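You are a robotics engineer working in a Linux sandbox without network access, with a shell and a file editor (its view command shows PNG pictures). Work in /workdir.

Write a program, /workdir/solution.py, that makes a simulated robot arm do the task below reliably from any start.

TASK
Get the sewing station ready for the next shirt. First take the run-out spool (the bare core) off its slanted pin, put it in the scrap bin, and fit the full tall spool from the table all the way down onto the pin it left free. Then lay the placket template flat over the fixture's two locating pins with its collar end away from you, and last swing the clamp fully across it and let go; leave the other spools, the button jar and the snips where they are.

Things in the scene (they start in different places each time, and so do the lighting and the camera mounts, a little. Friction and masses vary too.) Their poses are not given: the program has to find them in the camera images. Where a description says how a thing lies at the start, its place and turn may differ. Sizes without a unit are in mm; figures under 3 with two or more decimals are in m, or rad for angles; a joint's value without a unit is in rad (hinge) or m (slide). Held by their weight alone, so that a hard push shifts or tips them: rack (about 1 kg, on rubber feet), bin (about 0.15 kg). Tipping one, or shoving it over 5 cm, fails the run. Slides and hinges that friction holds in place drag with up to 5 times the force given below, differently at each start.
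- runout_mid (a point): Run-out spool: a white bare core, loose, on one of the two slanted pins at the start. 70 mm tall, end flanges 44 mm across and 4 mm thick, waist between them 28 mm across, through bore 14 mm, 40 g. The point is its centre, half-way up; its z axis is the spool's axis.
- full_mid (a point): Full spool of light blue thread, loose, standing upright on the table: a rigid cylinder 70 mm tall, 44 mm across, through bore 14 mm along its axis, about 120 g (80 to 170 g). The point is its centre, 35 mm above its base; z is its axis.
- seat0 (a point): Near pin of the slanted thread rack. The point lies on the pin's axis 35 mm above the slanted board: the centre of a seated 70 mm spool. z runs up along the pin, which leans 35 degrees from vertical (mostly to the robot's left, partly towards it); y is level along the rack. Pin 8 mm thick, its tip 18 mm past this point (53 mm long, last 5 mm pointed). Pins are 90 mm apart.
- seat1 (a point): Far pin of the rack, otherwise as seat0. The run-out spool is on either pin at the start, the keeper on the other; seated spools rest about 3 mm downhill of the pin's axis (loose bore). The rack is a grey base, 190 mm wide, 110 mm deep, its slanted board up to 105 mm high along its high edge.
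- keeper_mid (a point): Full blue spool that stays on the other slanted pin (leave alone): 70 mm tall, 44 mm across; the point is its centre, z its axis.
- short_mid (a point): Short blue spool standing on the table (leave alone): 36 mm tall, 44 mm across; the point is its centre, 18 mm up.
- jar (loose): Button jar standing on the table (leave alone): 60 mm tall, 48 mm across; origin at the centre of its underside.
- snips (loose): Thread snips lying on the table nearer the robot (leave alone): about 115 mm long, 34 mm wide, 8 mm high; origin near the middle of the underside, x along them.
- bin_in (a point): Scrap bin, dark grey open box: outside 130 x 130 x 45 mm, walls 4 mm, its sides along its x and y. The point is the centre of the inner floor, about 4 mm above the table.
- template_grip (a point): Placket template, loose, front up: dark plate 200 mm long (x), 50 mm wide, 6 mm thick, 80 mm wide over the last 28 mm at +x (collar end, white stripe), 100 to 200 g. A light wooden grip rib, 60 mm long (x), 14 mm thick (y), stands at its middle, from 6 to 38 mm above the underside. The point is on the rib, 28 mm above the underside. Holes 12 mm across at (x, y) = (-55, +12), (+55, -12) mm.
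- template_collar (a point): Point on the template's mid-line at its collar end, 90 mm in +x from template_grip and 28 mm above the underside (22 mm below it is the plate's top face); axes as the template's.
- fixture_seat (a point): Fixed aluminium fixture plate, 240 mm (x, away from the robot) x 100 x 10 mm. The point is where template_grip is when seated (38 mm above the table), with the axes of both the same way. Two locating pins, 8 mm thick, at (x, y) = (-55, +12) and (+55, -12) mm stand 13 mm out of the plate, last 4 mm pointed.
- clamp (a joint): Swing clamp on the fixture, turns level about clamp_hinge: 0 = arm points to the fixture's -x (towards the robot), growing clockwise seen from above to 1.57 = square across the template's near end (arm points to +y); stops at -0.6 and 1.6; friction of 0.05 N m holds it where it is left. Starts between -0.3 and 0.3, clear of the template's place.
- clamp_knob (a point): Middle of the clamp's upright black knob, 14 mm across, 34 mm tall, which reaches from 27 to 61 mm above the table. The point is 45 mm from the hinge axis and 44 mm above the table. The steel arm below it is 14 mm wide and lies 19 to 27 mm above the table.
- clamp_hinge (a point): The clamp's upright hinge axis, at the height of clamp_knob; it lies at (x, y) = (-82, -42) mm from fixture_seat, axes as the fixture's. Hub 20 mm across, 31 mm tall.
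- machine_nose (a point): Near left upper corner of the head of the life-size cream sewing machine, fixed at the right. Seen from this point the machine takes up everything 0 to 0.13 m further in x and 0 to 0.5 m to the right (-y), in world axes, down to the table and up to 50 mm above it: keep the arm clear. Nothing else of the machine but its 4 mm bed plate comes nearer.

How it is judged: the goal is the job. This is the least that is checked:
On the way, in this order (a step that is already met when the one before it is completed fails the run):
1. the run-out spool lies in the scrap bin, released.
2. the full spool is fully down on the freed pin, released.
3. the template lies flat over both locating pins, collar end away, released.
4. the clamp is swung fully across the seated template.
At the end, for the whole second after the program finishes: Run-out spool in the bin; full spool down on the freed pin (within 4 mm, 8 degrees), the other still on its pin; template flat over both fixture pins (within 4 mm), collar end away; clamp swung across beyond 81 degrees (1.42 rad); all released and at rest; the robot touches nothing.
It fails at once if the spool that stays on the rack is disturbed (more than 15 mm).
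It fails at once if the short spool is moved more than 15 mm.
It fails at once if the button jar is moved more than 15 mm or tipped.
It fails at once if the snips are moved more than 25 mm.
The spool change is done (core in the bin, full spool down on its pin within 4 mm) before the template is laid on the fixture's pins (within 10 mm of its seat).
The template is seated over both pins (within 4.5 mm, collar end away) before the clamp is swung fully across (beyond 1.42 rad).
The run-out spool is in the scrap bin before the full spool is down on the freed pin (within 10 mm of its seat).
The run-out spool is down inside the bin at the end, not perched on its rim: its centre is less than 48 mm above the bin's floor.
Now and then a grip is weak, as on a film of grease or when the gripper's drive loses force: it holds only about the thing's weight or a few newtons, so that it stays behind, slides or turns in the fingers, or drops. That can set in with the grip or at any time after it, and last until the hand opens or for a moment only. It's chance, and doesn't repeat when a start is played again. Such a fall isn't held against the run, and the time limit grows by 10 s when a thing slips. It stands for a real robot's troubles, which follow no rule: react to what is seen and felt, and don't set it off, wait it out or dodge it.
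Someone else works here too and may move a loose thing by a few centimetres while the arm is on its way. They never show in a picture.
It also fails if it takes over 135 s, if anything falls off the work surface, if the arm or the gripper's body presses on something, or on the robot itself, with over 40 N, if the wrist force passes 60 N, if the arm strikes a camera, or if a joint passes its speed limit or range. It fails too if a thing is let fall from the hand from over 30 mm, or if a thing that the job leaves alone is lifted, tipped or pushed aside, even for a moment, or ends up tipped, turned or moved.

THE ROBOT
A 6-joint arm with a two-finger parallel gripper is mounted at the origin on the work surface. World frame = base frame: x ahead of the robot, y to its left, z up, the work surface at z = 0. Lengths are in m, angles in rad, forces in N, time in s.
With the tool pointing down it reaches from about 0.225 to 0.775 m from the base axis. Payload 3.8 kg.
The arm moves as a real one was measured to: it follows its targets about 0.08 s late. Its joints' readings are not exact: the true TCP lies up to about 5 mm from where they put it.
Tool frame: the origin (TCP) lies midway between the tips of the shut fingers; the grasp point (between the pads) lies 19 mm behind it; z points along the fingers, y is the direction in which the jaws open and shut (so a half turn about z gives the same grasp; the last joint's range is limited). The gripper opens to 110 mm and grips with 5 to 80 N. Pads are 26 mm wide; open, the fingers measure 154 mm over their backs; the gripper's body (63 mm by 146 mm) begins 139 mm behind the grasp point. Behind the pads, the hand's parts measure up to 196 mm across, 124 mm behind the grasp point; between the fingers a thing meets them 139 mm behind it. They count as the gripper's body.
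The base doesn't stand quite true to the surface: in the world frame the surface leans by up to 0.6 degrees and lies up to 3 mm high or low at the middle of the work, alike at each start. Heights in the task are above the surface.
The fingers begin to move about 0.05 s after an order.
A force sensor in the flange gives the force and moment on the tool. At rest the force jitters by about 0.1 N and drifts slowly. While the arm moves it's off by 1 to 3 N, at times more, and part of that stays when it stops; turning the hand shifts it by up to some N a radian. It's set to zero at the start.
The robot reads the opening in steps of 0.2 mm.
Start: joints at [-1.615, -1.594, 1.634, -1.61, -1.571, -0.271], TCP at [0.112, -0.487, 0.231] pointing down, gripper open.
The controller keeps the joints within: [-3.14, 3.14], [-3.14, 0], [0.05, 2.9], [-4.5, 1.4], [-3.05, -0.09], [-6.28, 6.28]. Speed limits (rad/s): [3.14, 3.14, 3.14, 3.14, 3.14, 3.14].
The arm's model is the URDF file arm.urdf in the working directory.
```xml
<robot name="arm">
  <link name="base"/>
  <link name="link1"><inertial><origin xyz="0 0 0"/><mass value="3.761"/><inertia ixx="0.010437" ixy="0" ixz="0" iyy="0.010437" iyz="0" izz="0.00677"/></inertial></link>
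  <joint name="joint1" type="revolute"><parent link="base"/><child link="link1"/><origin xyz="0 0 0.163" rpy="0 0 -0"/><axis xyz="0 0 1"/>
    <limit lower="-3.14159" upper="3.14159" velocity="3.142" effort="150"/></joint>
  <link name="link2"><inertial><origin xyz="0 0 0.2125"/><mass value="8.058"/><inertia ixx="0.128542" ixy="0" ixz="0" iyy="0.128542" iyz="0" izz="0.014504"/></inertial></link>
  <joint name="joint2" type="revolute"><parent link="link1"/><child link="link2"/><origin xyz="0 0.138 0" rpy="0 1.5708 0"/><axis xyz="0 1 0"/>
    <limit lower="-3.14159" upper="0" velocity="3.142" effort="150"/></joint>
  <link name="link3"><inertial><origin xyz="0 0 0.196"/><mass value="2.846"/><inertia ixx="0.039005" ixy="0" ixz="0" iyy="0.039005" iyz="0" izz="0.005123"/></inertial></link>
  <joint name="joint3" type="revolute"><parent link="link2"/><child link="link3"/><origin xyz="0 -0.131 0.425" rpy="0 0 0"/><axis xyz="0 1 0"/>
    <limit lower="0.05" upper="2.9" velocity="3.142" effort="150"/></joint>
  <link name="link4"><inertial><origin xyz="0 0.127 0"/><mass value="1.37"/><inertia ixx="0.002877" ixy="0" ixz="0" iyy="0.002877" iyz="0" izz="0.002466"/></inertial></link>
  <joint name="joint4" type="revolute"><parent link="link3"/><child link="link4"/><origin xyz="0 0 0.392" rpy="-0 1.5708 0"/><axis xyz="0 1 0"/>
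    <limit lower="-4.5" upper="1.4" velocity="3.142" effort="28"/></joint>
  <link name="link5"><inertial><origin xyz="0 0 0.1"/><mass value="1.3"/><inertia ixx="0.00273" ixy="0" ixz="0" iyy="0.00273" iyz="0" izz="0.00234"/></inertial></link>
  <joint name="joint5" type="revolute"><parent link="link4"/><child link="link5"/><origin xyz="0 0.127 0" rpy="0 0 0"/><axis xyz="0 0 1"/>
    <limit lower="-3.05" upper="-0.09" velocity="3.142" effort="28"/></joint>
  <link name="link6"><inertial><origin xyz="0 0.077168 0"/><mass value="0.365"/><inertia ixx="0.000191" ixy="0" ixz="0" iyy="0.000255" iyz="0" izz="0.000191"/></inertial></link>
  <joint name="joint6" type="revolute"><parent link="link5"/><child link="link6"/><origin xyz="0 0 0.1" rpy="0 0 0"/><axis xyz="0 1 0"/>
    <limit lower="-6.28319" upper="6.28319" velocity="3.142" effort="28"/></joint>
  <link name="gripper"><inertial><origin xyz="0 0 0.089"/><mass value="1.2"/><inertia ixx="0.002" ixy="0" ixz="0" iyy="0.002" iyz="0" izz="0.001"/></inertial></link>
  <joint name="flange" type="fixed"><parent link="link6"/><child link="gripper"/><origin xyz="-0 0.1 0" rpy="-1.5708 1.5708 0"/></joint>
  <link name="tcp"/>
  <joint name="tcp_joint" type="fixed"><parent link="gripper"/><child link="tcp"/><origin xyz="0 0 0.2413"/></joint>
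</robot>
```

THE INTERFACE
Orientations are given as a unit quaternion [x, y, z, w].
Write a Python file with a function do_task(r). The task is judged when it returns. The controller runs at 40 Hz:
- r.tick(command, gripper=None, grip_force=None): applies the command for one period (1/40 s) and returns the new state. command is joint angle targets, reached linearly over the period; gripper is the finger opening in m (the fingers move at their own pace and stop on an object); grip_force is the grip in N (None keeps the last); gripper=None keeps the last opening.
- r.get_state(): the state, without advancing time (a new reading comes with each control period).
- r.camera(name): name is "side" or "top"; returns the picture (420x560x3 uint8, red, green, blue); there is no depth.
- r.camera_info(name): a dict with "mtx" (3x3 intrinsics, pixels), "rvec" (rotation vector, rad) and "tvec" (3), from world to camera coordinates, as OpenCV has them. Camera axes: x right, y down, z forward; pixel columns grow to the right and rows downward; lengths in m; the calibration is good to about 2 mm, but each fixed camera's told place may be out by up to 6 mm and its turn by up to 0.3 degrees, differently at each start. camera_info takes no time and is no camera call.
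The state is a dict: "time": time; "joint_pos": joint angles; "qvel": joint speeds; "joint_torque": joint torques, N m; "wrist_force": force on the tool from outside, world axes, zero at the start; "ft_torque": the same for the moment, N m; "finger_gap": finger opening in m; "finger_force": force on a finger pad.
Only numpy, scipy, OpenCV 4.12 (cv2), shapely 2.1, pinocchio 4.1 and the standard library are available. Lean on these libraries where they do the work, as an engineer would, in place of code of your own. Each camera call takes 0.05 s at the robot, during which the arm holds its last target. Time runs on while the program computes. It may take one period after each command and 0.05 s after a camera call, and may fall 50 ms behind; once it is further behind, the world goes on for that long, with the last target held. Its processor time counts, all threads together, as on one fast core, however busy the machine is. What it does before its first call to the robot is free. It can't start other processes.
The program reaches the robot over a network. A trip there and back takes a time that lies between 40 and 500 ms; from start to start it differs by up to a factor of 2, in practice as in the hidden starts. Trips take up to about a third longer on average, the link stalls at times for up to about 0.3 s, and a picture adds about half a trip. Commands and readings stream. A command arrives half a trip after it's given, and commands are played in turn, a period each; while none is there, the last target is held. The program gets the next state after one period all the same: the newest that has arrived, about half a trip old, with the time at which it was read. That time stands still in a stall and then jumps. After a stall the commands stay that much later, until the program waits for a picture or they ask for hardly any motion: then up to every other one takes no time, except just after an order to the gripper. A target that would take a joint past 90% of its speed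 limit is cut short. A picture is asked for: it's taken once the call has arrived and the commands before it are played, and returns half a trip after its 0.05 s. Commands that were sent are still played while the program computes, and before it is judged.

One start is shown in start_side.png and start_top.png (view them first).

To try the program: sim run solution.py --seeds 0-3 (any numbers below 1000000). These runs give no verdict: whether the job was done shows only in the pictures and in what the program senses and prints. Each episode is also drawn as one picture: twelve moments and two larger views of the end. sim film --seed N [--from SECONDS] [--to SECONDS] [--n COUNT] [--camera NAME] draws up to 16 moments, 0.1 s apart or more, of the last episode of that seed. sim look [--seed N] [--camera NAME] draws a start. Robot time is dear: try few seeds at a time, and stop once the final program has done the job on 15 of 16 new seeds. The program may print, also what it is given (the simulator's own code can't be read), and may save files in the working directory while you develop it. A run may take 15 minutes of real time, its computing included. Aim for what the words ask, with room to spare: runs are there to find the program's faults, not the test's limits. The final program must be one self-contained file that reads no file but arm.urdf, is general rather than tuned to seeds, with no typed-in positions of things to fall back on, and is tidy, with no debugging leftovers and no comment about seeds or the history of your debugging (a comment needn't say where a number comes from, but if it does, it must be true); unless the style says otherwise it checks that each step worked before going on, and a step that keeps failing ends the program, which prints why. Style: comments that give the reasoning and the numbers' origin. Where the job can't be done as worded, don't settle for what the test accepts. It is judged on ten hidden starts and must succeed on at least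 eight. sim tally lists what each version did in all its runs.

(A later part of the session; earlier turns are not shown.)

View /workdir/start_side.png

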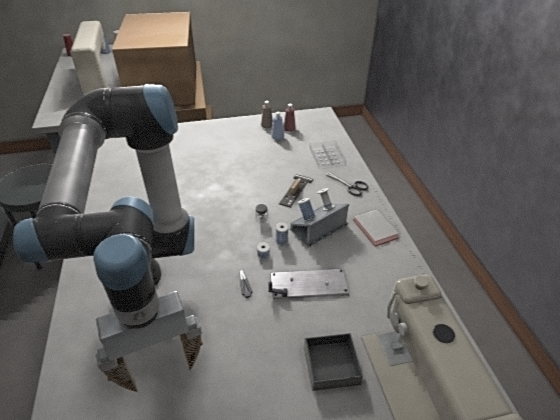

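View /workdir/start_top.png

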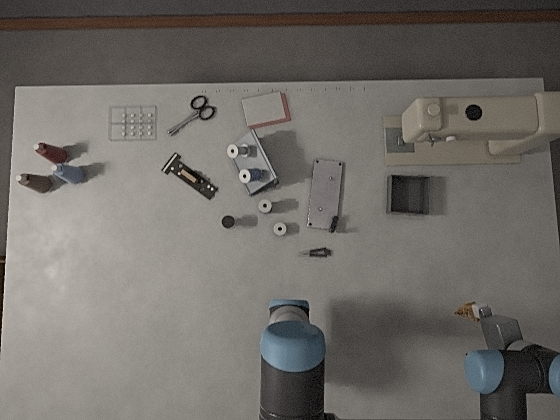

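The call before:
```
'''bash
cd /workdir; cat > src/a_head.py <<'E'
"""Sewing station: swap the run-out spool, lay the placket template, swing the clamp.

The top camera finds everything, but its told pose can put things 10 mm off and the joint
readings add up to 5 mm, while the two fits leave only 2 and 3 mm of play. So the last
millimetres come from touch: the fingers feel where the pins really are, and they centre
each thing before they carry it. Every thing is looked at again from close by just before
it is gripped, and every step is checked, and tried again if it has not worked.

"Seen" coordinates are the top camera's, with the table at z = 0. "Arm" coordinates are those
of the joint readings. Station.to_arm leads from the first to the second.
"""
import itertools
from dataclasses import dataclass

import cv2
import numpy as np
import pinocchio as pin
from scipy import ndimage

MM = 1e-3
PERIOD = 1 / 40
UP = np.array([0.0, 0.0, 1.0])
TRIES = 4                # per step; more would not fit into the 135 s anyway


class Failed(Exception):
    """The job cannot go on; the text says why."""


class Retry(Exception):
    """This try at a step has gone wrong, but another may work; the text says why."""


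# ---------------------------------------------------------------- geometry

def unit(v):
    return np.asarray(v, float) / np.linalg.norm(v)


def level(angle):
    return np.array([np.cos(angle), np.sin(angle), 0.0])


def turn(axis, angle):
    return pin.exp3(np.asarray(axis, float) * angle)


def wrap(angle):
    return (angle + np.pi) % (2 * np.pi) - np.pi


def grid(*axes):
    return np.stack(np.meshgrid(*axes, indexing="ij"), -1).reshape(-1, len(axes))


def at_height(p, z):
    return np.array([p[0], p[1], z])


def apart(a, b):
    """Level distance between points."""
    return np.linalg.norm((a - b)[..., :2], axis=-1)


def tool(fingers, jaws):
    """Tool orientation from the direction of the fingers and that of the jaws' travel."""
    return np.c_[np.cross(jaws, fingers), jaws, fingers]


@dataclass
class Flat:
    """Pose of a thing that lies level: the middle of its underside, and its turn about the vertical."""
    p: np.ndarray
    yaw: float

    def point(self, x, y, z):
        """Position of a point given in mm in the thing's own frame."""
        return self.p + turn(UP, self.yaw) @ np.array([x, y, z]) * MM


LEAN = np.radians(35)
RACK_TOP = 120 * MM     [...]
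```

        starts = np.concatenate([np.c_[rib[0] + d * np.cos(yaws), rib[1] + d * np.sin(yaws), yaws]
                                 for d in np.arange(-24, 25, 8) * MM])
        pose, score = TEMPLATE.fit(top, starts, z, keep=3)
        if score > MATCH:
            # End for end the plate matches fairly well too, so the collar's side is decided separately.
            flipped = TEMPLATE.fit(top, np.array([[*pose.p[:2], pose.yaw + np.pi]]), z)
            return pose if score > flipped[1] else flipped[0]
    return None


def find_bin(top):
    centres = top.peaks(top.darkness(11), 35 * MM, 6)
    pose, score = BIN.fit(top, starts_around(centres, np.arange(-0.7, 0.8, 0.2), np.arange(-20, 21, 10) * MM))
    return pose if score > MATCH else None


def find_jar(top):
    centres = top.peaks(top.darkness(3.5), 60 * MM, 30)
    pose, score = JAR.fit(top, starts_around(centres, (0.0,), np.array([-3, 0, 3]) * MM), step=(2 * MM, 2 * MM, 0))
    return pose.p if score > MATCH else None


def find_machine(top):
    """Near left corner of the machine's cream bed. The head stands within the bed's outline."""
    cream = cv2.GaussianBlur(top.blue, (0, 0), 1) < -0.035
    v, u = np.nonzero(cv2.morphologyEx(cream.astype(np.uint8), cv2.MORPH_OPEN, np.ones((5, 5), np.uint8)))
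    points = top.lift(np.c_[u, v], 0.0)
    on_right = (points[:, 0] > 0.3) & (points[:, 0] < 0.9) & (points[:, 1] < 0)
    if on_right.sum() < 1000:
        return None
    mask = np.zeros(cream.shape, np.uint8)
    mask[v[on_right], u[on_right]] = 1
    labels = cv2.connectedComponents(mask)[1][v, u]
    bed = points[labels == np.bincount(labels[on_right]).argmax()]
    return np.array([bed[:, 0].min(), bed[:, 1].max(), 0.0])


def find_fixture(top):
    """The plate is much the colour of the table, so it is found by three screws and the dark hub."""
    uv, contrast = top.dots()
    dots = top.lift(uv, 10 * MM)[:, :2]
    spans = np.linalg.norm(dots[:, None] - dots, axis=2)
    best = (0.0, None)
    for a, b in np.argwhere(abs(spans - 80 * MM) < 4 * MM):
        for c in np.flatnonzero((abs(spans[a] - 220 * MM) < 5 * MM) & (abs(spans[b] - 234 * MM) < 5 * MM)):
            seen = dots[[a, b, c]]
            h = (SCREWS - SCREWS.mean(0)).T @ (seen - seen.mean(0))
            yaw = np.arctan2(h[0, 1] - h[1, 0], h[0, 0] + h[1, 1])
            origins = seen - SCREWS @ turn(UP, yaw)[:2, :2].T
            pose = Flat(at_height(origins.mean(0), 0.0), yaw)
            hub, plate = top.sample(top.smooth, np.array([pose.point(-82, -42, 31), pose.point(85, 35, 10)]))
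            score = contrast[[a, b, c]].sum() + 1 - hub / plate
            if abs(origins - pose.p[:2]).max() < 3 * MM and abs(yaw) < np.pi / 2 and score > best[0]:
                best = (score, pose)
    return best[1]


def find_clamp(top, fixture, angles):
    """Of the given angles, the one at which the clamp's arm and knob cover the darkest pixels."""
    body = grid(np.arange(16, 45, 4), (-4, 0, 4), (27,))
    knob = grid((41, 45, 49), (-4, 0, 4), (40, 50, 61))
    r, side, z = np.r_[body, knob].T
    c, s = np.cos(angles)[:, None], np.sin(angles)[:, None]
    local = np.stack([-82 - r * c + side * s, -42 + r * s + side * c, z + 0 * c], -1) * MM
    shade = top.sample(top.smooth, fixture.p + local @ turn(UP, fixture.yaw).T).mean(1)
    return angles[ndimage.gaussian_filter1d(shade, 2, mode="nearest").argmin()]


def find_bores(top, fixture):
    """Pixels of the spools' bores, strongest first: the clear dots that are not the fixture's screws."""
    uv, contrast = top.dots()
    screws = np.array([fixture.point(*s / MM, 10) for s in SCREWS])
    off_screws = apart(top.lift(uv, 10 * MM)[:, None], screws).min(1) > 8 * MM
    return uv[off_screws & (contrast > 0.35)]


def flank_blue(top, rack, face):
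    """Blueness of the upper side of the seated spool whose face is given."""
    flank = face + (22 * rack.uphill - np.arange(20, 60, 5)[:, None] * rack.axis) * MM
    return top.sample(top.blue, flank).mean()


def find_rack(top, bores):
    """Two bores 90 mm apart, one on a blue spool and one on a white one. Returns the rack and the other bores."""
    faces = top.lift(bores, RACK_TOP)
    best = (0.05, None, bores)
    for i, j in itertools.permutations(range(len(faces)), 2):
        if abs(apart(faces[i], faces[j]) - 90 * MM) < 5 * MM:
            d = (faces[i] - faces[j]) * np.sign(faces[i, 0] - faces[j, 0])
            rack = Rack(faces[i], faces[j], np.arctan2(d[1], d[0]))
            score = flank_blue(top, rack, rack.kept) - flank_blue(top, rack, rack.free)
            if score > best[0]:
                best = (score, rack, np.delete(bores, (i, j), 0))
    return best[1:]


def tall_and_short(top, side, bores, fixture):
    """Feet of the full and the short spool, which look alike from above.

    In the side picture a bore at 70 mm shows about 7 pixels higher than one at 36 mm. The
    cameras can disagree by half of that, so both orders are tried with a common shift,
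    which the fixture's screws help to fix.
    """
    shifts = grid(np.arange(-6, 6.1, 0.5), np.arange(-6, 6.1, 0.5))

    def response(points):
        return np.clip(side.pick(side.spot, side.project(np.array(points))[:, None] + shifts), 0, 0.5).sum(0)

    common = 0.5 * response([fixture.point(*s / MM, 10) for s in SCREWS]) - 0.008 * (shifts ** 2).sum(1)
    orders = [[top.lift(a, 70 * MM), top.lift(b, 36 * MM)] for a, b in itertools.permutations(bores[:2])]
    tall, short = max(orders, key=lambda order: (common + response(order)).max())
    return at_height(tall, 0.0), at_height(short, 0.0)
E
cat > src/d_arm.py <<'E'


# ---------------------------------------------------------------- the arm

# Finger thickness (mm) against the distance from the tip, measured in close pictures of the hand.
FINGER = np.array([(0, 2), (10, 7), (20, 12), (35, 19), (50, 25), (70, 32), (95, 38), (125, 44), (158, 44)])
# The controller's joint limits.
LOWER = np.array([-3.14, -3.14, 0.05, -4.5, -3.05, -6.28])
UPPER = np.array([3.14, 0.0, 2.9, 1.4, -0.09, 6.28])
JOINT_SPEED = 2.3        # rad/s: about three quarters of the limit
BUMP = 25.0              # N: far above the sensor's error in motion, well below the 40 N allowed


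def hand_points(gap):
    """Points on the outside of the fingers and the gripper's body, in the tool frame."""
    fingers = [(x, side * (gap / MM / 2 + share * thick), -back) for back, thick in FINGER
               for x in (-13, 0, 13) for side in (-1, 1) for share in (0, 0.5, 1)]
    return np.r_[fingers, grid((-32, 32), np.linspace(-73, 73, 7), (-158, -200, -235))] * MM


def smooth_steps(count):
    """Minimum-jerk progress from 0 to 1."""
    u = np.arange(1, count + 1) / count
    return u ** 3 * (10 - 15 * u + 6 * u ** 2)


class Arm:
    """Motion and touch, in arm coordinates. Readings trail the commands by 0.3 to 0.7 s."""

    def __init__(self, robot):
        self.robot = robot
        self.model = pin.buildModelFromUrdf("arm.urdf")
        self.data = self.model.createData()
        self.tcp = self.model.getFrameId("tcp")
        self.state = robot.get_state()
        self.q = np.array(self.state["joint_pos"], float)      # the last target sent
        self.gap = self.state["finger_gap"]                    # the last opening ordered

    def fk(self, q):
        pin.framesForwardKinematics(self.model, self.data, np.asarray(q, float))
        frame = self.data.oMf[self.tcp]
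        return frame.translation.copy(), frame.rotation.copy()

    def ik(self, p, R, q):
        """Joint angles for a pose, by Newton steps from q; None if it is out of reach."""
        for _ in range(40):
            p0, R0 = self.fk(q)
            error = np.concatenate([p - p0, pin.log3(R @ R0.T)])
            if error @ error < 1e-11:
                return q if ((q > LOWER + 0.03) & (q < UPPER - 0.03)).all() else None
            J = pin.computeFrameJacobian(self.model, self.data, q, self.tcp, pin.LOCAL_WORLD_ALIGNED)
            step = np.linalg.solve(J.T @ J + 1e-6 * np.eye(6), J.T @ error)
            q = q + step * min(1.0, 0.4 / np.abs(step).max())
        return None

    def pose(self):
        return self.fk(self.q)

    def measured(self):
        return self.fk(self.state["joint_pos"])[0]

    def links(self, q):
        """Balls (x, y, z, radius) along the links: axes from the URDF, radii from the pictures."""
        pin.forwardKinematics(self.model, self.data, q)
        balls = []
        for joint, a, b, radius, count in ((2, (0, 0, 0), (0, 0, 0.425), 0.07, 8),
                                           (3, (0, 0.131, 0), (0, 0, 0), 0.07, 3),
                                           (3, (0, 0, 0), (0, 0, 0.392), 0.055, 10),
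                                           (4, (0, -0.02, 0), (0, 0.127, 0), 0.05, 5),
                                           (5, (0, 0, -0.02), (0, 0, 0.1), 0.05, 4),
                                           (6, (0, -0.02, 0), (0, 0.1, 0), 0.05, 4)):
            frame = self.data.oMi[joint]
            balls.append(np.c_[np.linspace(a, b, count) @ frame.rotation.T + frame.translation, [radius] * count])
        return np.concatenate(balls)

    def facing(self, R):
        """R or its half turn, which grips the same: whichever is nearer and does not wind up the wrist."""
        now = self.pose()[1]

        def cost(option):
            twist = pin.log3(now.T @ option)[2]
            return abs(twist) + 2 * max(0.0, abs(self.q[5] + twist) - 2.5)

        return min((R, R @ turn(UP, np.pi)), key=cost)

    def path(self, p, R, shares, q):
        """Joint angles along the straight way from q to a pose; None if some of it is out of reach."""
        p0, R0 = self.fk(q)
        spin = pin.log3(R @ R0.T)
        path = []
        for s in shares:
            q = self.ik(p0 + s * (p - p0), pin.exp3(s * spin) @ R0, q)
            if q is None:
                return None
            path.append(q)
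        return np.array(path)

    def tick(self, q=None):
        self.q = self.q if q is None else q
        self.state = self.robot.tick(self.q)

    def order(self, gap, force=None):
        self.gap = gap
        self.state = self.robot.tick(self.q, gripper=gap, grip_force=force)

    def hold(self, seconds):
        for _ in range(round(seconds / PERIOD)):
            self.tick()

    def move(self, p, R=None, speed=0.7, accel=2.5):
        """Straight move; speed and accel are the peaks (1.875 and 5.77 are the minimum-jerk factors)."""
        p0, R0 = self.pose()
        R = R0 if R is None else R
        length, angle = np.linalg.norm(p - p0), np.linalg.norm(pin.log3(R @ R0.T))
        seconds = max(1.875 * length / speed, np.sqrt(5.77 * length / accel), np.sqrt(5.77 * angle / (4 * accel)), 0.1)
        while True:
            path = self.path(p, R, smooth_steps(int(np.ceil(seconds / PERIOD))), self.q)
            if path is None:
                raise Retry(f"{np.round(p, 3)} is out of reach")
            excess = np.abs(np.diff(path, axis=0)).max() / PERIOD / JOINT_SPEED
            if excess <= 1:
                break
            seconds *= 1.03 * excess
        self.play(path)

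    def play(self, path):
        """Sends a path. If the hand runs into something, it goes back the way it came."""
        sent = [self.q]
        for q in path:
            self.tick(q)
            sent.append(q)
            if np.linalg.norm(self.state["wrist_force"]) > BUMP:
                for back in sent[::-1]:
                    self.tick(back)
                raise Retry("the hand ran into something")

    def settle(self):
        """Waits until the readings show the arm at its target, or at rest against something."""
        start = self.state["time"]
        while self.state["time"] < start + 1.2 and np.linalg.norm(self.measured() - self.pose()[0]) > 0.15 * MM:
            self.tick()

    def force(self):
        """The wrist force, averaged over 0.1 s against its jitter."""
        total = np.zeros(3)
        for _ in range(4):
            self.tick()
            total += self.state["wrist_force"]
        return total / 4

    def feel(self, direction, distance, lead, limit=4.0):
        """Advances until something pushes back with `limit` N; returns where that was, or None.

        The target never runs more than `lead` ahead of the last reading. That bounds the force
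        whatever the network does: hand and arm together give about 1 mm per 10 N.
        """
        self.settle()
        rest = self.force()
        start, R = self.pose()
        sent, pressed, waited = 0.0, 0, 0
        while waited < 60:
            reached = (self.measured() - start) @ direction
            pressed = pressed + 1 if (rest - self.state["wrist_force"]) @ direction > limit else 0
            if pressed == 1:
                contact = start + reached * direction
            elif pressed == 2:
                self.move(contact - 0.3 * MM * direction, accel=10)
                return contact
            elif reached > distance - 0.2 * MM:
                break
            ahead = min(distance, reached + lead, sent + lead * PERIOD / 0.35)
            waited = 0 if ahead > sent + 1e-6 or pressed else waited + 1
            sent = max(sent, ahead)
            self.tick(self.ik(start + sent * direction, R, self.q))
        return None

    def open(self, gap):
        """Sets the opening and waits for the fingers."""
        self.order(gap)
        start = self.state["time"]
        while abs(self.state["finger_gap"] - gap) > 1.5 * MM and self.state["time"] < start + 2.0:
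            self.tick()

    def close(self, force, speed=0.12):
        """Shuts the fingers at `speed` until they stop; returns the opening there."""
        first, start = self.state["finger_gap"], self.state["time"]
        history = []
        while self.state["time"] < start + 3.5:
            self.order(max(0.0, self.gap - speed * PERIOD), force)
            gap, time = self.state["finger_gap"], self.state["time"]
            history.append((time, gap))
            earlier = [g for t, g in history if t <= time - 0.15]
            if earlier and gap < first - MM and earlier[-1] - gap < 0.3 * MM:
                break
        self.order(0.0, force)
        return self.state["finger_gap"]

    def pinch(self, width):
        """Closes with 5 N on a thing `width` wide and opens again; returns its middle, or None if missed.

        The fingers are coupled, so on a fixed thing they stop when the nearer one touches. The
        opening then tells how far off the middle it is, and the wrist force on which side.
        """
        self.settle()
        opening, jaws = self.gap, self.pose()[1][:, 1]
        rest = self.force()
        gap = self.close(5.0)
        push = (self.force() - rest) @ jaws
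        # Measured on a locating pin: the opening reads 3 mm short, and a pad gives 0.045 mm per N.
        offset = np.clip(push / 3, -1, 1) * max(0.0, (gap - width + 3 * MM) / 2) + 0.045 * MM * push
        middle = self.pose()[0]
        middle += ((self.measured() - middle) @ jaws + offset) * jaws
        self.order(opening)
        self.hold(0.25)
        return middle if gap > width - 5.5 * MM else None
E
cat > src/e_station.py <<'E'


# ---------------------------------------------------------------- the station

def to_cylinder(points, foot, axis, length, radius):
    """Distance of points from a solid cylinder."""
    along = (points - foot) @ axis
    out = np.linalg.norm(points - foot - along[..., None] * axis, axis=-1) - radius
    return np.hypot(np.maximum(out, 0), np.maximum(abs(along - length / 2) - length / 2, 0))


def to_box(points, pose, half_x, half_y, height):
    """Distance of points from a box (sizes in mm) that stands on the pose."""
    local = (points - pose.point(0, 0, height / 2)) @ turn(UP, pose.yaw)
    return np.linalg.norm(np.maximum(abs(local) - np.array([half_x, half_y, height / 2]) * MM, 0), axis=-1)


def disc(centre, radius):
    """A level disc as a few points."""
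    return np.array([centre] + [centre + radius * level(a) for a in np.arange(8) * np.pi / 4])


@dataclass
class Spool:
    """A loose spool or core: its middle and its axis."""
    p: np.ndarray
    axis: np.ndarray

    @property
    def standing(self):
        return self.axis[2] > 0.5


class Station:
    """What is known of the scene, and how to get about in it. Positions are seen coordinates."""

    def __init__(self, robot):
        self.robot = robot
        self.arm = Arm(robot)
        self.parked = self.arm.pose()     # the start pose is out of both cameras' way
        self.touched = {}                 # name: (seen point, arm point minus seen point)
        self.load = np.zeros((0, 3))      # points of the carried thing, in the tool frame
        self.survey()

    def picture(self, name="top", count=1):
        image = np.mean([self.robot.camera(name) for _ in range(count)], 0)
        view = View(image, self.robot.camera_info(name))
        view.arm = self.silhouette(self.arm.q)
        self.arm.tick()
        return view

    def survey(self):
        """Finds everything, with new pictures if the noise has hidden something."""
        for _ in range(TRIES):
            self.top = top = self.picture(count=2)
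            self.fixture, self.bin, self.jar = find_fixture(top), find_bin(top), find_jar(top)
            self.template, self.machine = find_template(top), find_machine(top)
            missing = [name for name in ("fixture", "bin", "jar", "template", "machine") if getattr(self, name) is None]
            if not missing:
                self.rack, bores = find_rack(top, find_bores(top, self.fixture))
                if self.rack is not None and len(bores) >= 2:
                    foot, self.short = tall_and_short(top, self.picture("side"), bores, self.fixture)
                    self.full = Spool(foot + 35 * MM * UP, UP)
                    self.clamp = find_clamp(top, self.fixture, np.arange(-0.6, 0.7, 0.02))
                    return
                missing = ["spools"]
        raise Failed("cannot find the " + ", ".join(missing))

    def to_arm(self, p):
        """A seen point in arm coordinates: the touched places' errors, the nearest counting most."""
        if not self.touched:
            return p
        places, errors = map(np.array, zip(*self.touched.values()))
        return p + np.average(errors, 0, 1 / (apart(places, p) ** 2 + (10 * MM) ** 2) ** 2)

    def to_seen(self, p):
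        return 2 * p - self.to_arm(p)

    def distance(self, points, skip=()):
        """Distance of each point from the nearest thing that stands up from the table."""
        rack = self.rack
        board = (rack.free + rack.kept) / 2 + rack.pin(0) - rack.free
        things = {
            "rack": np.maximum(to_box(points, Flat(at_height(board, 0.0), rack.yaw), 95, 58, 108),
                               (points - board) @ rack.axis),
            "pin": to_cylinder(points, rack.free, -rack.axis, 70 * MM, 22 * MM),
            "keeper": to_cylinder(points, rack.kept, -rack.axis, 70 * MM, 22 * MM),
            "short": to_cylinder(points, self.short, UP, 36 * MM, 22 * MM),
            "jar": to_cylinder(points, self.jar, UP, 60 * MM, 24 * MM),
            "bin": to_box(points, self.bin, 65, 65, 75),           # as high as a core that stands in it
            "fixture": to_box(points, self.fixture, 120, 50, 23),
            "knob": to_cylinder(points, knob_at(self.fixture, self.clamp, 0), UP, 61 * MM, 7 * MM),
            "machine": self.to_machine(points),
        }
        if self.full is not None:
            things["full"] = to_cylinder(points, self.full.p - 35 * MM * self.full.axis, self.full.axis, 70 * MM, 22 * MM)
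        if self.template is not None:
            things["template"] = np.minimum(to_box(points, self.template, 100, 40, 6),
                                            to_box(points, self.template, 30, 7, 38))
        return np.min([d for name, d in things.items() if name not in skip], 0)

    def to_machine(self, points):
        # The side pictures put the machine's top at under 0.3 m.
        return to_box(points, Flat(self.machine + (0.1, -0.3, 0.0), 0.0), 100, 300, 320)

    def clearance(self, p, R, gap, skip=()):
        """Least distance between the hand, with its load, and the things."""
        return self.distance(np.r_[hand_points(gap), self.load] @ R.T + p, skip).min()

    def opening(self):
        return max(self.arm.gap, self.arm.state["finger_gap"])

    def silhouette(self, q):
        """Balls that cover the arm, the hand and its load."""
        p, R = self.arm.fk(q)
        half = self.opening() / MM / 2
        hand = [(0, side * (half + thick / 2), -back, max(15, 0.65 * thick)) for back, thick in FINGER for side in (-1, 1)]
        hand += [(0, y, z, 46) for y in (-50, -17, 17, 50) for z in (-180, -215)]
        balls = np.r_[np.array(hand) * MM, np.c_[self.load, np.full(len(self.load), 15 * MM)]]
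        balls[:, :3] = balls[:, :3] @ R.T + p
        return np.r_[self.arm.links(q), balls]

    def room_on_way(self, waypoints):
        """Least clearance along straight moves through the poses; None if the arm cannot follow them."""
        q, points, least = self.arm.q, np.r_[hand_points(self.opening()), self.load], np.inf
        for p, R in waypoints:
            count = 4 + int(np.linalg.norm(self.to_arm(p) - self.arm.fk(q)[0]) / (20 * MM))
            path = self.arm.path(self.to_arm(p), R, np.arange(1, count + 1) / count, q)
            if path is None:
                return None
            q = path[-1]
            cloud = np.array([points @ R.T + self.to_seen(p) for p, R in map(self.arm.fk, path)])
            links = np.concatenate([self.arm.links(way) for way in path[::-3]])
            least = min(least, self.distance(cloud).min(), (self.to_machine(links[:, :3]) - links[:, 3]).min())
        return least

    def travel(self, p, R):
        """Goes to a pose: straight if that is clear, otherwise by the lowest way over the things."""
        p0, R0 = self.arm.pose()
        p0, gap = self.to_seen(p0), self.opening()
        wanted = min(25 * MM, self.clearance(p0, R0, gap) - 2 * MM, self.clearance(p, R, gap) - 2 * MM)
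        ways = [[]]
        for z in np.arange(min(p0[2], p[2]) + 0.04, 0.36, 0.04):
            ways.append([(at_height(end, z), turned) for end, turned in ((p0, R0), (p, R)) if z > end[2]])
        for way in ways:
            room = self.room_on_way(way + [(p, R)])
            if room is not None and room >= wanted:
                for point, turned in way + [(p, R)]:
                    self.arm.move(self.to_arm(point), turned, *((0.55, 1.6) if len(self.load) else (0.7, 2.5)))
                return
        raise Retry(f"no clear way to {np.round(p, 3)}")

    def look(self, points, p, R):
        """Takes a top picture of the points, from as near to the pose (p, R) as leaves them in sight.

        The camera looks down on the arm, so the hand has to lean or stand aside.
        """
        outward = np.arctan2(p[1], p[0])
        # Leaning or stepping away from the base would only put the forearm in the way.
        options = grid(outward + np.radians([180, 135, -135, 90, -90]), (0, 0.25, 0.5) if not len(self.load) else (0,),
                       np.arange(0, 0.37, 0.04), (0, 0.04, 0.1))
        for heading, lean, aside, rise in options[np.argsort(options[:, 1:] @ (0.15, 1, 1), kind="stable")]:
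            spot = p + aside * level(heading) + rise * UP
            leaning = turn(level(heading + np.pi / 2), lean) @ R
            q = self.arm.ik(self.to_arm(spot), leaning, self.arm.q)
            if q is None or np.hypot(*spot[:2]) < 0.25 or leaning[2, 2] > -0.75:
                continue
            if self.top.hidden(points, self.silhouette(q)).any() or self.clearance(spot, leaning, self.opening()) < 15 * MM:
                continue
            self.travel(spot, leaning)
            return self.still_picture()
        return self.look_at_all()

    def look_at_all(self):
        self.travel(self.parked[0], self.arm.facing(self.parked[1]))
        return self.still_picture()

    def still_picture(self):
        self.arm.hold(0.1)                # the arm trails its targets by 0.08 s
        top = self.picture()
        self.follow_bystanders(top)
        return top

    def follow_bystanders(self, top):
        """Keeps track of the jar and the short spool, which someone may have moved."""
        if not top.hidden(disc(self.jar + 60 * MM * UP, 60 * MM)).any():
            jar = find_jar(top)
            if jar is not None and apart(jar, self.jar) < 60 * MM:
                self.jar = jar
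        if self.full is not None and not top.hidden(disc(self.short + 36 * MM * UP, 60 * MM)).any():
            bores = find_bores(top, self.fixture)
            bores = bores[apart(top.lift(bores, 70 * MM), self.full.p) > 10 * MM]
            faces = top.lift(bores, 36 * MM)
            if len(faces) and apart(faces, self.short).min() < 60 * MM:
                self.short = at_height(faces[apart(faces, self.short).argmin()], 0.0)

    def standing_spools(self, top):
        """Middles of the upright 70 mm spools on the table, whether full or bare."""
        bores = find_bores(top, self.fixture)
        faces = top.lift(bores, 70 * MM)
        other = apart(top.lift(bores, 36 * MM), self.short) < 15 * MM
        for face in (self.rack.free, self.rack.kept):
            other |= apart(top.lift(bores, RACK_TOP), face) < 15 * MM
        middles = faces - 35 * MM * UP
        # A bore is darker than 0.45 of its flange; the corners of shadows are not.
        uv, contrast = top.dots()
        strong = np.array([contrast[np.linalg.norm(uv - b, axis=1).argmin()] > 0.55 for b in bores], bool)
        return middles[~other & strong & (self.distance(middles, ("full", "template", "fixture")) > 10 * MM)]
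E
cat > src/f_job.py <<'E'


# ---------------------------------------------------------------- the job

CARRY = 20.0             # N of grip: about ten times the heaviest load
YIELD = 8.0              # N of grip while fitting, so that a jammed thing slides in the fingers
SPOOL_GRIP = 36          # mm from a spool's foot to the fingertips; the pads cover its upper half
RIB_GRIP = 9 * MM        # from the template's plate up to the fingertips, which leaves 23 mm on the rib
SPOOL_POINTS = np.array([(22 * np.cos(a), 22 * np.sin(a), z) for a in np.arange(8) * np.pi / 4 for z in (-35, 0, 35)]) * MM


class Job(Station):

    def run(self):
        for name, step in (("feel for the fixture", self.feel_fixture), ("bin the core", self.bin_core),
                           ("feel for the free pin", self.feel_rack), ("fit the full spool", self.fit_spool),
                           ("lay the template", self.lay_template), ("swing the clamp", self.swing_clamp)):
            for attempt in range(TRIES):
                try:
                    step(attempt)
                    self.say(f"{name}: done")
                    break
                except Retry as reason:
                    self.say(f"{name}: {reason}")
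                    self.recover()
            else:
                raise Failed(f"could not {name} in {TRIES} tries")

    def say(self, text):
        print(f"{self.arm.state['time']:6.1f} s  {text}")

    def recover(self):
        """Frees the hand after a failed try. A thing that is still held is not dropped."""
        if len(self.load) and self.arm.state["finger_gap"] > 8 * MM and self.arm.gap == 0:
            raise Failed("the hand still holds a thing and cannot put it down")
        self.load = np.zeros((0, 3))
        p, R = self.arm.pose()
        if self.clearance(self.to_seen(p), R, self.opening()) < 15 * MM:
            self.arm.move(p - 50 * MM * R[:, 2], speed=0.15)

    # -- gripping

    def grip(self, width, points, name):
        """Closes on a thing; `points` outline it in the tool frame."""
        opening = self.arm.gap
        self.arm.settle()
        gap = self.arm.close(CARRY)
        # The opening reads 3 to 8 mm short of the width, as the pads give.
        if not -9 * MM < gap - width < 3 * MM:
            self.arm.open(opening)
            raise Retry(f"the fingers closed to {gap / MM:.0f} mm on the {name}")
        self.load, self.held_gap = points, gap

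    def check_held(self, name):
        """The fingers are still ordered shut, so they close up as soon as the thing is gone."""
        self.arm.settle()
        if self.arm.state["finger_gap"] < min(self.held_gap / 2, 18 * MM):
            raise Retry(f"the {name} slipped out")

    def release(self, gap, back):
        """Opens, then withdraws along the fingers."""
        self.arm.order(gap, CARRY)
        self.arm.hold(0.35)
        self.load = np.zeros((0, 3))
        p, R = self.arm.pose()
        self.arm.move(p - back * R[:, 2], speed=0.25)

    def plan_pick(self, spool, skip):
        """The grip on a spool on the table that has most room: fingertips, orientation, opening."""
        if spool.standing:
            p = spool.p + (SPOOL_GRIP - 35) * MM * UP
            grips = [(p, tool(-UP, level(a))) for a in np.arange(0, np.pi, np.pi / 12)]
        else:
            # Leaning 25 degrees towards one end keeps the hand above the rack once the spool is upright.
            # With the tips 8 mm past the axis their corners stay 9 mm above the table.
            jaws = np.cross(UP, spool.axis)
            grips = [(spool.p + 8 * MM * z, tool(z, jaws)) for z in (turn(jaws, a) @ -UP for a in np.radians([-25, 25]))]
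        now, best = self.arm.pose()[1], (-np.inf, None)
        for (p, R), gap in itertools.product(grips, (66 * MM, 54 * MM)):
            R = self.arm.facing(R)
            room = min(self.clearance(p - back * R[:, 2], R, gap, skip) for back in (0, 25 * MM, 50 * MM))
            worth = min(room, 15 * MM) + gap / 3 - 2 * MM * np.linalg.norm(pin.log3(R @ now.T))
            if worth > best[0] and room > 2 * MM and self.arm.ik(p, R, self.arm.q) is not None:
                best = (worth, (p, R, gap))
        if best[1] is None:
            raise Retry("there is no room for the fingers")
        return best[1]

    def pick(self, spool, width, name):
        """Picks a spool up from the table; returns its middle and its upward axis in the tool frame."""
        p, R, gap = self.plan_pick(spool, ("full",) if name == "full spool" else ())
        self.arm.order(gap)
        self.travel(p - 55 * MM * R[:, 2], R)
        self.arm.move(self.to_arm(p), speed=0.12)
        middle, axis = R.T @ (spool.p - p), R.T @ spool.axis
        axis = axis * -np.sign(axis[2])
        self.grip(width, SPOOL_POINTS @ tool(axis, np.array([0.0, 1.0, 0.0])).T + middle, name)
        self.arm.move(self.to_arm(p) + 60 * MM * UP, speed=0.2, accel=1.0)
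        return middle, axis

    # -- touch calibration

    def find_pin(self, guess, first, gap):
        """Pinches a pin crosswise, starting with the hand around it; returns where its axis is."""
        R = first
        for count in range(5):
            middle = self.arm.pinch(8 * MM)
            if middle is None:
                raise Retry("the fingers missed the pin")
            shift = np.linalg.norm(middle - guess)
            guess = middle
            # A pin more than 9 mm to the side was met by the pads' edges, so that reading is repeated.
            if count and shift < 9 * MM:
                return guess
            R = self.arm.facing(R @ turn(UP, np.pi / 2))
            self.arm.move(guess, R)
        raise Retry("the pin does not keep still")

    def feel_fixture(self, attempt):
        """Ties the camera to the arm at the fixture's near pin, which cannot be moved."""
        seen = self.fixture.point(-55, 12, 10)
        # Jaws along the fixture keep the fingers away from the clamp; they take 18 mm of error.
        R = self.arm.facing(tool(-UP, level(self.fixture.yaw)))
        guess = seen + (0, 12, -12, 0)[attempt] * MM * level(self.fixture.yaw + np.pi / 2)
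        self.arm.order(44 * MM)
        self.travel(guess + 70 * MM * UP, R)
        self.arm.move(guess + 13 * MM * UP, speed=0.15)
        plate = self.arm.feel(-UP, 26 * MM, 2.5 * MM)
        if plate is None:
            raise Retry("the fingertips did not meet the plate")
        self.arm.move(plate + 3 * MM * UP)
        middle = self.find_pin(plate + 3 * MM * UP, R, 44 * MM)
        self.touched["fixture"] = (seen, at_height(middle, plate[2]) - seen)
        self.arm.move(middle + 65 * MM * UP, speed=0.3)
        self.say(f"DBG fixture {seen.round(3)} {(self.touched['fixture'][1] / MM).round(1)}")

    def rack_hand(self):
        """Fingers along the pin and jaws up the slope, where the spool's weight cannot swing it in the grip."""
        return self.arm.facing(tool(-self.rack.axis, self.rack.uphill))

    def feel_rack(self, attempt):
        """Measures the freed pin and the board at its foot."""
        rack, R = self.rack, self.rack_hand()
        self.touched.pop("rack", None)
        self.arm.order(30 * MM)
        self.travel(rack.pin(95), R)
        self.arm.move(self.to_arm(rack.pin(9)), speed=0.15)
        board = self.arm.feel(-rack.axis, 20 * MM, 1.5 * MM, 3.0)
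        if board is None:
            raise Retry("the fingertips did not meet the board")
        self.arm.move(board + 10 * MM * rack.axis)
        foot = self.find_pin(board + 10 * MM * rack.axis, R, 30 * MM) - 10 * MM * rack.axis
        e = foot - self.to_arm(rack.pin(0))
        self.say(f"DBG rack {rack.pin(0).round(3)} {((foot - rack.pin(0)) / MM).round(1)} rel along/up/axis {(np.array([rack.along, rack.uphill, rack.axis]) @ e / MM).round(1)}")
        self.touched["rack"] = (rack.pin(0), foot - rack.pin(0))
        self.arm.move(self.to_arm(rack.pin(95)), speed=0.3)

    # -- the core

    def core_in_bin(self, top):
        """The white core is the only bright thing in the dark bin."""
        floor = np.array([self.bin.point(x, y, 35) for x, y in grid(np.arange(-48, 49, 4), np.arange(-48, 49, 4))])
        seen = top.sample(top.smooth, floor)
        return (seen > 1.8 * np.median(seen) + 10).sum() > 20

    def bin_core(self, attempt):
        rack, R = self.rack, self.rack_hand()
        self.arm.order(66 * MM)
        if attempt:
            top = self.look_at_all()
            self.bin = find_bin(top) or self.bin
            if self.core_in_bin(top):
                return
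        else:
            top = self.look(np.r_[disc(rack.free, 30 * MM), disc(rack.kept, 30 * MM)], rack.pin(100), R)
        seen = find_rack(top, find_bores(top, self.fixture))[0]
        if seen is not None:
            self.rack, R = seen, self.rack_hand()
            self.travel(seen.pin(90), R)
            # The flange sits at the grasp point, 19 mm behind the tips, and a little deeper.
            self.arm.move(self.to_arm(seen.pin(45)), speed=0.12)
            middle, axis = np.array([0, 0, 10 * MM]), -UP
            self.grip(44 * MM, SPOOL_POINTS + middle, "core")
            self.arm.move(self.to_arm(seen.pin(45 + 90)), speed=0.15, accel=1.0)
        else:
            core = self.find_fallen(top, "core")
            middle, axis = self.pick(core, 44 * MM if core.standing else 28 * MM, "core")
        self.check_held("core")

        R = self.arm.facing(tool(-UP, level(self.bin.yaw)))
        hang = self.load[:, 2].max()
        top = self.look(disc(self.bin.point(0, 0, 35), 110 * MM), self.bin.point(0, 0, 110) + hang * UP, R)
        self.check_held("core")
        self.bin = find_bin(top) or self.bin
        self.travel(self.bin.point(0, 0, 100) + hang * UP, R)
        self.check_held("core")
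        # It may have slid down by the 25 mm that were in the fingers; the rest is done by feel.
        self.arm.order(0.0, YIELD)
        self.arm.move(self.to_arm(self.bin.point(0, 0, 4 + 28) + hang * UP), speed=0.2)
        floor = self.arm.feel(-UP, 38 * MM, 7 * MM, 3.0)
        self.say(f"DBG bin floor {None if floor is None else (self.to_seen(floor)[2] - hang) / MM}")
        self.release(58 * MM, 80 * MM)
        top = self.look(disc(self.bin.point(0, 0, 35), 75 * MM), self.rack.pin(120), self.rack_hand())
        if not self.core_in_bin(top):
            raise Retry("the core is not in the bin")

    def find_fallen(self, top, name):
        raise Failed(f"cannot find the {name}")

    # -- the full spool

    def spool_seated(self, top):
        """A blue spool whose bore is where the core's was, relative to the keeper's."""
        rack = self.rack
        faces = top.lift(find_bores(top, self.fixture), RACK_TOP)
        if not len(faces):
            return False
        free, kept = (faces[apart(faces, face).argmin()] for face in (rack.free, rack.kept))
        off = apart(free - kept, rack.free - rack.kept)
        self.say(f"DBG seated off {off / MM:.1f} keeper moved {apart(kept, rack.kept) / MM:.1f} blue {flank_blue(top, rack, free):.2f} {flank_blue(top, rack, kept):.2f}")
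        return off < 4.5 * MM and flank_blue(top, rack, free) > 0.4 * flank_blue(top, rack, kept)

    def locate_full(self, top):
        """Updates the full spool from a picture; returns how far it has moved."""
        middles = self.standing_spools(top)
        before = self.full
        if len(middles):
            self.full = Spool(middles[0 if before is None else apart(middles, before.p).argmin()], UP)
        else:
            self.full = self.find_fallen(top, "full spool")
        return np.inf if before is None else apart(self.full.p, before.p)

    def fit_spool(self, attempt):
        rack = self.rack
        self.arm.order(66 * MM)
        if attempt:
            top = self.look_at_all()
            if self.spool_seated(top):
                self.full = None
                return
            self.locate_full(top)
        # Look from close by until the spool is where it was last seen.
        for _ in range(TRIES):
            p, R, _ = self.plan_pick(self.full, ("full",))
            moved = self.locate_full(self.look(disc(self.full.p + 35 * MM * UP, 55 * MM), p - 60 * MM * R[:, 2], R))
            self.say(f"DBG full moved {moved / MM:.1f}")
            if moved < 20 * MM:
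                break
        middle, axis = self.pick(self.full, 44 * MM, "full spool")
        self.full = None
        self.check_held("full spool")

        if axis[2] < -0.9:
            R = self.rack_hand()
        else:
            # Picked up lying: the jaws go along the rack, and the hand leans to the uphill side.
            inside = tool(axis, np.array([0.0, 1.0, 0.0]))
            R = min((tool(rack.axis, s * rack.along) @ inside.T for s in (-1, 1)), key=lambda R: R[2, 2])

        def tips(height):
            """Where the fingertips are when the spool's foot is `height` mm above the board."""
            return rack.pin(height + 35) - R @ middle

        # The pin is 53 mm long, and the spool may have slid out by the 34 mm that were in the fingers.
        self.travel(tips(53 + 45), R)
        self.check_held("full spool")
        self.arm.order(0.0, YIELD)
        for sideways in (0, 6, -6, 12, -12):
            # The jaws have centred the spool across themselves, so it can only be off along the pads.
            shift = sideways * MM * np.cross(R[:, 1], rack.axis)
            self.arm.move(self.arm.pose()[0] + np.cross(rack.axis, np.cross(self.to_arm(tips(0)) + shift - self.arm.pose()[0], rack.axis)))
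            height = (self.arm.pose()[0] - self.to_arm(tips(0))) @ rack.axis
            contact = self.arm.feel(-rack.axis, height + 10 * MM, 12 * MM)
            self.check_held("full spool")
            left = None if contact is None else (contact - self.to_arm(tips(0))) @ rack.axis
            self.say(f"DBG insertion left {left and left / MM} force {self.arm.state['wrist_force'].round(1)}")
            if left is None or left < 40 * MM:
                break
            self.arm.move(contact + 8 * MM * rack.axis)
        else:
            raise Retry("the spool will not go onto the pin")
        self.release(60 * MM, 65 * MM)
        p, R = self.arm.pose()
        top = self.look(np.r_[disc(rack.free, 30 * MM), disc(rack.kept, 30 * MM)], self.to_seen(p), R)
        if not self.spool_seated(top):
            raise Retry("the spool is not down on its pin")

    # -- the template

    def locate_template(self, top):
        """Updates the template, on the table or on the fixture; returns how far it has moved."""
        before, self.template = self.template, find_template(top)
        if self.template is None:
            self.template = before
            raise Retry("cannot see the template")
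        if to_box(self.template.p, self.fixture, 120, 50, 10) < MM:
            self.template = find_template(top, 10 * MM) or self.template
        return np.inf if before is None else apart(self.template.p, before.p)

    def template_outline(self, pose):
        return np.array([pose.point(x, y, 6) for x, y in grid(np.linspace(-115, 115, 9), (-45, 0, 45))])

    def template_error(self):
        """How far the worse hole is from its pin."""
        return max(apart(self.template.point(*hole, 0), self.fixture.point(*hole, 0)) for hole in ((-55, 12), (55, -12)))

    def pick_template(self):
        """Grips the rib in its middle; returns the orientation the hand would have on the fixture."""
        template, skip = self.template, ("template", "fixture")
        perched = 13 * MM if template.p[2] > 0 else 0.0       # it may rest on the pins' tips
        plate, rib = template.point(0, 0, 6), template.point(0, 0, 38 + 10) + perched * UP
        R = self.arm.facing(tool(-UP, level(template.yaw)))
        # A light pinch along the rib centres the template lengthwise; the grip across it does the rest.
        lengthwise = self.clearance(plate, R, 80 * MM, skip) > 5 * MM
        if not lengthwise:
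            R = self.arm.facing(R @ turn(UP, np.pi / 2))
        self.arm.order(80 * MM if lengthwise else 30 * MM)
        self.travel(rib + 12 * MM * UP, R)
        self.arm.move(self.to_arm(plate) + (10 * MM + perched) * UP, speed=0.12)
        middle = self.arm.feel(-UP, 22 * MM + perched, 2.5 * MM)
        if middle is None:
            raise Retry("the fingertips did not meet the template")
        self.say(f"DBG template {plate.round(3)} z {(middle - plate)[2] / MM:.1f} lengthwise {lengthwise}")
        middle = middle + RIB_GRIP * UP
        self.arm.move(middle)
        if lengthwise:
            middle = self.arm.pinch(60 * MM)
            if middle is None:
                raise Retry("the fingers missed the rib")
            self.arm.move(middle + 32 * MM * UP)
            self.arm.order(30 * MM)
            R = self.arm.facing(R @ turn(UP, np.pi / 2))
            self.arm.move(middle + 32 * MM * UP, R)
            self.arm.move(middle, speed=0.12)
        tips = plate + RIB_GRIP * UP
        outline = np.array([template.point(x, y, 0) for x, y in grid(np.linspace(-100, 100, 9), (-40, 0, 40))])
        self.grip(14 * MM, (outline - tips) @ R, "template")
        self.template = None
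        self.arm.move(middle + 50 * MM * UP, speed=0.15, accel=1.0)
        return turn(UP, self.fixture.yaw - template.yaw) @ R

    def lay_template(self, attempt):
        if attempt:
            self.locate_template(self.look_at_all())
        for _ in range(TRIES):
            template = self.template
            R = self.arm.facing(tool(-UP, level(template.yaw)))
            moved = self.locate_template(self.look(self.template_outline(template), template.point(0, 0, 70), R))
            self.say(f"DBG template moved {moved / MM:.1f}")
            if moved < 20 * MM:
                break
        R = self.pick_template()
        self.check_held("template")

        seated = self.fixture.point(0, 0, 16)                 # the middle of the plate's top face
        self.travel(seated + (RIB_GRIP + 75 * MM) * UP, R)
        self.check_held("template")
        self.arm.order(0.0, YIELD)
        target = self.to_arm(seated)
        self.arm.move(target + (RIB_GRIP + 22 * MM) * UP, speed=0.1)
        contact = self.arm.feel(-UP, 26 * MM, 5 * MM)
        high = -np.inf if contact is None else contact[2] - target[2] - RIB_GRIP
        self.say(f"DBG template contact high {high / MM:.1f} force {self.arm.state['wrist_force'].round(1)}")
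        if abs(high) > 1.5 * MM:
            # It has slid in the grip, or sits on a pin's point. Let go, so that the points can guide it,
            # and measure its height with the fingertips.
            self.arm.open(26 * MM)
            contact = self.arm.feel(-UP, self.arm.pose()[0][2] - target[2] + 4 * MM, 2.5 * MM)
            high = -np.inf if contact is None else contact[2] - target[2]
            self.say(f"DBG template top high {high / MM:.1f}")
        self.release(30 * MM, 65 * MM)
        if abs(high) > 2 * MM:
            raise Retry("the template is not flat on the fixture")
        self.locate_template(self.look_at_fixture())
        self.say(f"DBG template error {self.template_error() / MM:.1f}")
        if self.template_error() > 5 * MM:
            raise Retry("the template is not over both pins")

    # -- the clamp

    def look_at_fixture(self):
        knob = knob_at(self.fixture, self.clamp, 85)
        points = np.r_[self.template_outline(Flat(self.fixture.point(0, 0, 10), self.fixture.yaw)),
                       disc(self.fixture.point(-82, -42, 45), 55 * MM)]
        top = self.look(points, knob, self.arm.facing(self.clamp_hand(self.clamp)))
        self.clamp = find_clamp(top, self.fixture, np.arange(-0.6, 1.7, 0.02))
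        return top

    def clamp_hand(self, angle):
        """Jaws along the knob's path: a finger pushes it, so the swing does not depend on friction."""
        return tool(-UP, level(self.fixture.yaw + np.pi / 2 - angle))

    def swing_clamp(self, attempt):
        if attempt:
            self.look_at_fixture()
        start, end = self.clamp, 1.57                         # square across; the stop is at 1.6
        R = self.arm.facing(self.clamp_hand(start))
        self.say(f"DBG clamp {start:.2f} room {self.clearance(knob_at(self.fixture, start, 38), R, 32 * MM, ('knob', 'fixture', 'template')) / MM:.1f}")
        self.arm.order(32 * MM)
        self.travel(knob_at(self.fixture, start, 85), R)
        # The fingertips stay 7 mm above the hub.
        self.arm.move(self.to_arm(knob_at(self.fixture, start, 38)), speed=0.12)
        self.arm.settle()
        if not 8 * MM < self.arm.close(10.0) < 24 * MM:
            self.arm.open(32 * MM)
            raise Retry("the fingers missed the knob")
        path = [self.arm.q]
        for angle in start + (end - start) * smooth_steps(int(20 + 35 * abs(end - start))):
            q = self.arm.ik(self.to_arm(knob_at(self.fixture, angle, 38)), turn(UP, start - angle) @ R, path[-1])
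            if q is None:
                raise Failed("the clamp's path is out of reach")
            path.append(q)
        self.arm.play(path)
        self.arm.settle()
        self.say(f"DBG clamp force {self.arm.state['wrist_force'].round(1)} gap {self.arm.state['finger_gap'] / MM:.1f}")
        self.clamp = end
        self.release(28 * MM, 50 * MM)
        self.locate_template(self.look_at_fixture())
        self.say(f"DBG clamp {self.clamp:.2f} template error {self.template_error() / MM:.1f}")
        if self.clamp < 1.47:
            raise Retry(f"the clamp stands at only {self.clamp:.2f} rad")


def do_task(r):
    try:
        Job(r).run()
    except (Failed, Retry) as reason:
        print("Stopped:", reason)
E
cat > dbg.py <<'E'

import pickle, os, traceback
def do_task(r):
    class W:
        def __init__(s): s.log=[]; s.pics=[]
        def get_state(s): return r.get_state()
        def camera_info(s,n): return r.camera_info(n)
        def camera(s,n):
            im=r.camera(n); s.pics.append((n,s.log[-1][3]['time'] if s.log else 0,im,s.log[-1][0] if s.log else None)); return im
        def tick(s,q,gripper=None,grip_force=None):
            st=r.tick(q,gripper=gripper,grip_force=grip_force); s.log.append((np.array(q),gripper,grip_force,st)); return st
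    w=W()
    try: Job(w).run()
    except (Failed, Retry) as reason: print("Stopped:", reason)
    except Exception: print(traceback.format_exc())
    fn='data/run_%d.pkl'%int(abs(r.camera_info('top')['tvec'][0])*1e9)
    pickle.dump(dict(log=w.log,pics=w.pics,info={k:r.camera_info(k) for k in('top','side')}),open(fn,'wb')); print(fn)
E
cat > go.sh <<'E'
cd /workdir; cat src/*.py dbg.py > dev.py; sim run dev.py --seeds $1 > /tmp/o; python - <<'P'
import re,os
t=open('/tmp/o').read()
for s,f in re.findall(r'seed (\d+): .*?(data/run_\d+.pkl)',t,re.S):
    if os.path.exists(f): os.rename(f,f'data/r{s}.pkl')
print(re.sub(r'.*data/run_.*\n','',t))
P
cat /tmp/o >> all.log
E
cat > x.py <<'E'
import glob,time,pickle
exec(''.join(open(f).read() for f in sorted(glob.glob('src/*.py'))))
class Fake:
    def __init__(s,k): s.d=pickle.load(open(f'data/s{k}.pkl','rb')); s.i=0
    def get_state(s): return s.d['state']
    def camera_info(s,n): return s.d[n+'_info']
    def camera(s,n): s.i+=1; return s.d[n][s.i%2]
    def tick(s,*a,**k): return s.d['state']
if __name__=='__main__':
  for k in range(20):
    t=time.process_time(); j=Job(Fake(k)); t=time.process_time()-t
    p,R,g=j.plan_pick(j.full,('full',)); T=j.template
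    print(k,round(t,2),j.machine.round(3),j.full.p.round(3),len(j.standing_spools(j.top)),j.core_in_bin(j.top),g,round(j.clearance(p,R,g,('full',))/MM),round(j.clearance(T.point(0,0,6),tool(-UP,level(T.yaw)),.08,('template',))/MM),round(j.clearance(T.point(0,0,6),tool(-UP,level(T.yaw+np.pi/2)),.03,('template',))/MM),round(j.clearance(knob_at(j.fixture,j.clamp,38),j.clamp_hand(j.clamp),.032,('knob','fixture'))/MM),round(TEMPLATE.score(j.top,np.array([[*T.p[:2],T.yaw],[*T.p[:2],T.yaw+np.pi]]),0)[0],2))
E
python x.py
```

```text
0 0.17 [ 0.636 -0.363  0.   ] [0.517 0.036 0.035] 1 False 0.066 40 77 49 108 0.79
1 0.14 [ 0.491 -0.35   0.   ] [0.567 0.013 0.035] 1 False 0.066 19 55 26 15 0.83
2 0.15 [ 0.64  -0.362  0.   ] [0.377 0.247 0.035] 1 False 0.066 49 72 56 80 0.8
3 0.1 [ 0.635 -0.369  0.   ] [0.444 0.004 0.035] 1 False 0.066 30 132 150 72 0.85
4 0.1 [ 0.627 -0.363  0.   ] [0.544 0.189 0.035] 1 False 0.066 54 94 67 22 0.84
5 0.11 [ 0.628 -0.362  0.   ] [0.402 0.311 0.035] 1 False 0.066 36 64 69 61 0.84
6 0.12 [ 0.587 -0.365  0.   ] [0.51  0.17  0.035] 1 False 0.066 58 93 86 37 0.84
7 0.14 [ 0.635 -0.363  0.   ] [0.465 0.    0.035] 1 False 0.066 16 90 123 22 0.86
8 0.1 [ 0.633 -0.366  0.   ] [0.457 0.014 0.035] 1 False 0.066 35 156 190 73 0.86
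9 0.1 [ 0.638 -0.363  0.   ] [0.485 0.218 0.035] 1 False 0.066 29 81 135 76 0.82
10 0.1 [ 0.631 -0.363  0.   ] [0.464 0.019 0.035] 1 False 0.066 39 64 39 97 0.83
11 0.1 [ 0.63  -0.364  0.   ] [ 0.498 -0.013  0.035] 1 False 0.066 38 92 96 95 0.8
12 0.11 [ 0.631 -0.356  0.   ] [ 0.466 -0.003  0.035] 1 False 0.066 20 214 199 42 0.85
13 0.1 [ 0.638 -0.359  0.   ] [0.449 0.038 0.035] 1 False 0.066 33 59 75 18 0.81
14 0.12 [ 0.555 -0.356  0.   ] [0.518 0.025 0.035] 1 False 0.066 66 109 96 52 0.83
15 0.18 [ 0.632 -0.357  0.   ] [0.395 0.299 0.035] 1 False 0.066 74 105 75 110 0.82
16 0.1 [ 0.629 -0.367  0.   ] [0.362 0.286 0.035] 1 False 0.066 52 82 43 71 0.84
17 0.11 [ 0.625 -0.354  0.   ] [0.451 0.091 0.035] 1 False 0.066 27 121 117 59 0.85
18 0.23 [ 0.636 -0.365  0.   ] [0.433 0.142 0.035] 1 False 0.066 57 111 99 85 0.84
19 0.11 [ 0.641 -0.355  0.   ] [0.572 0.064 0.035] 1 False 0.066 50 194 170 54 0.77
```

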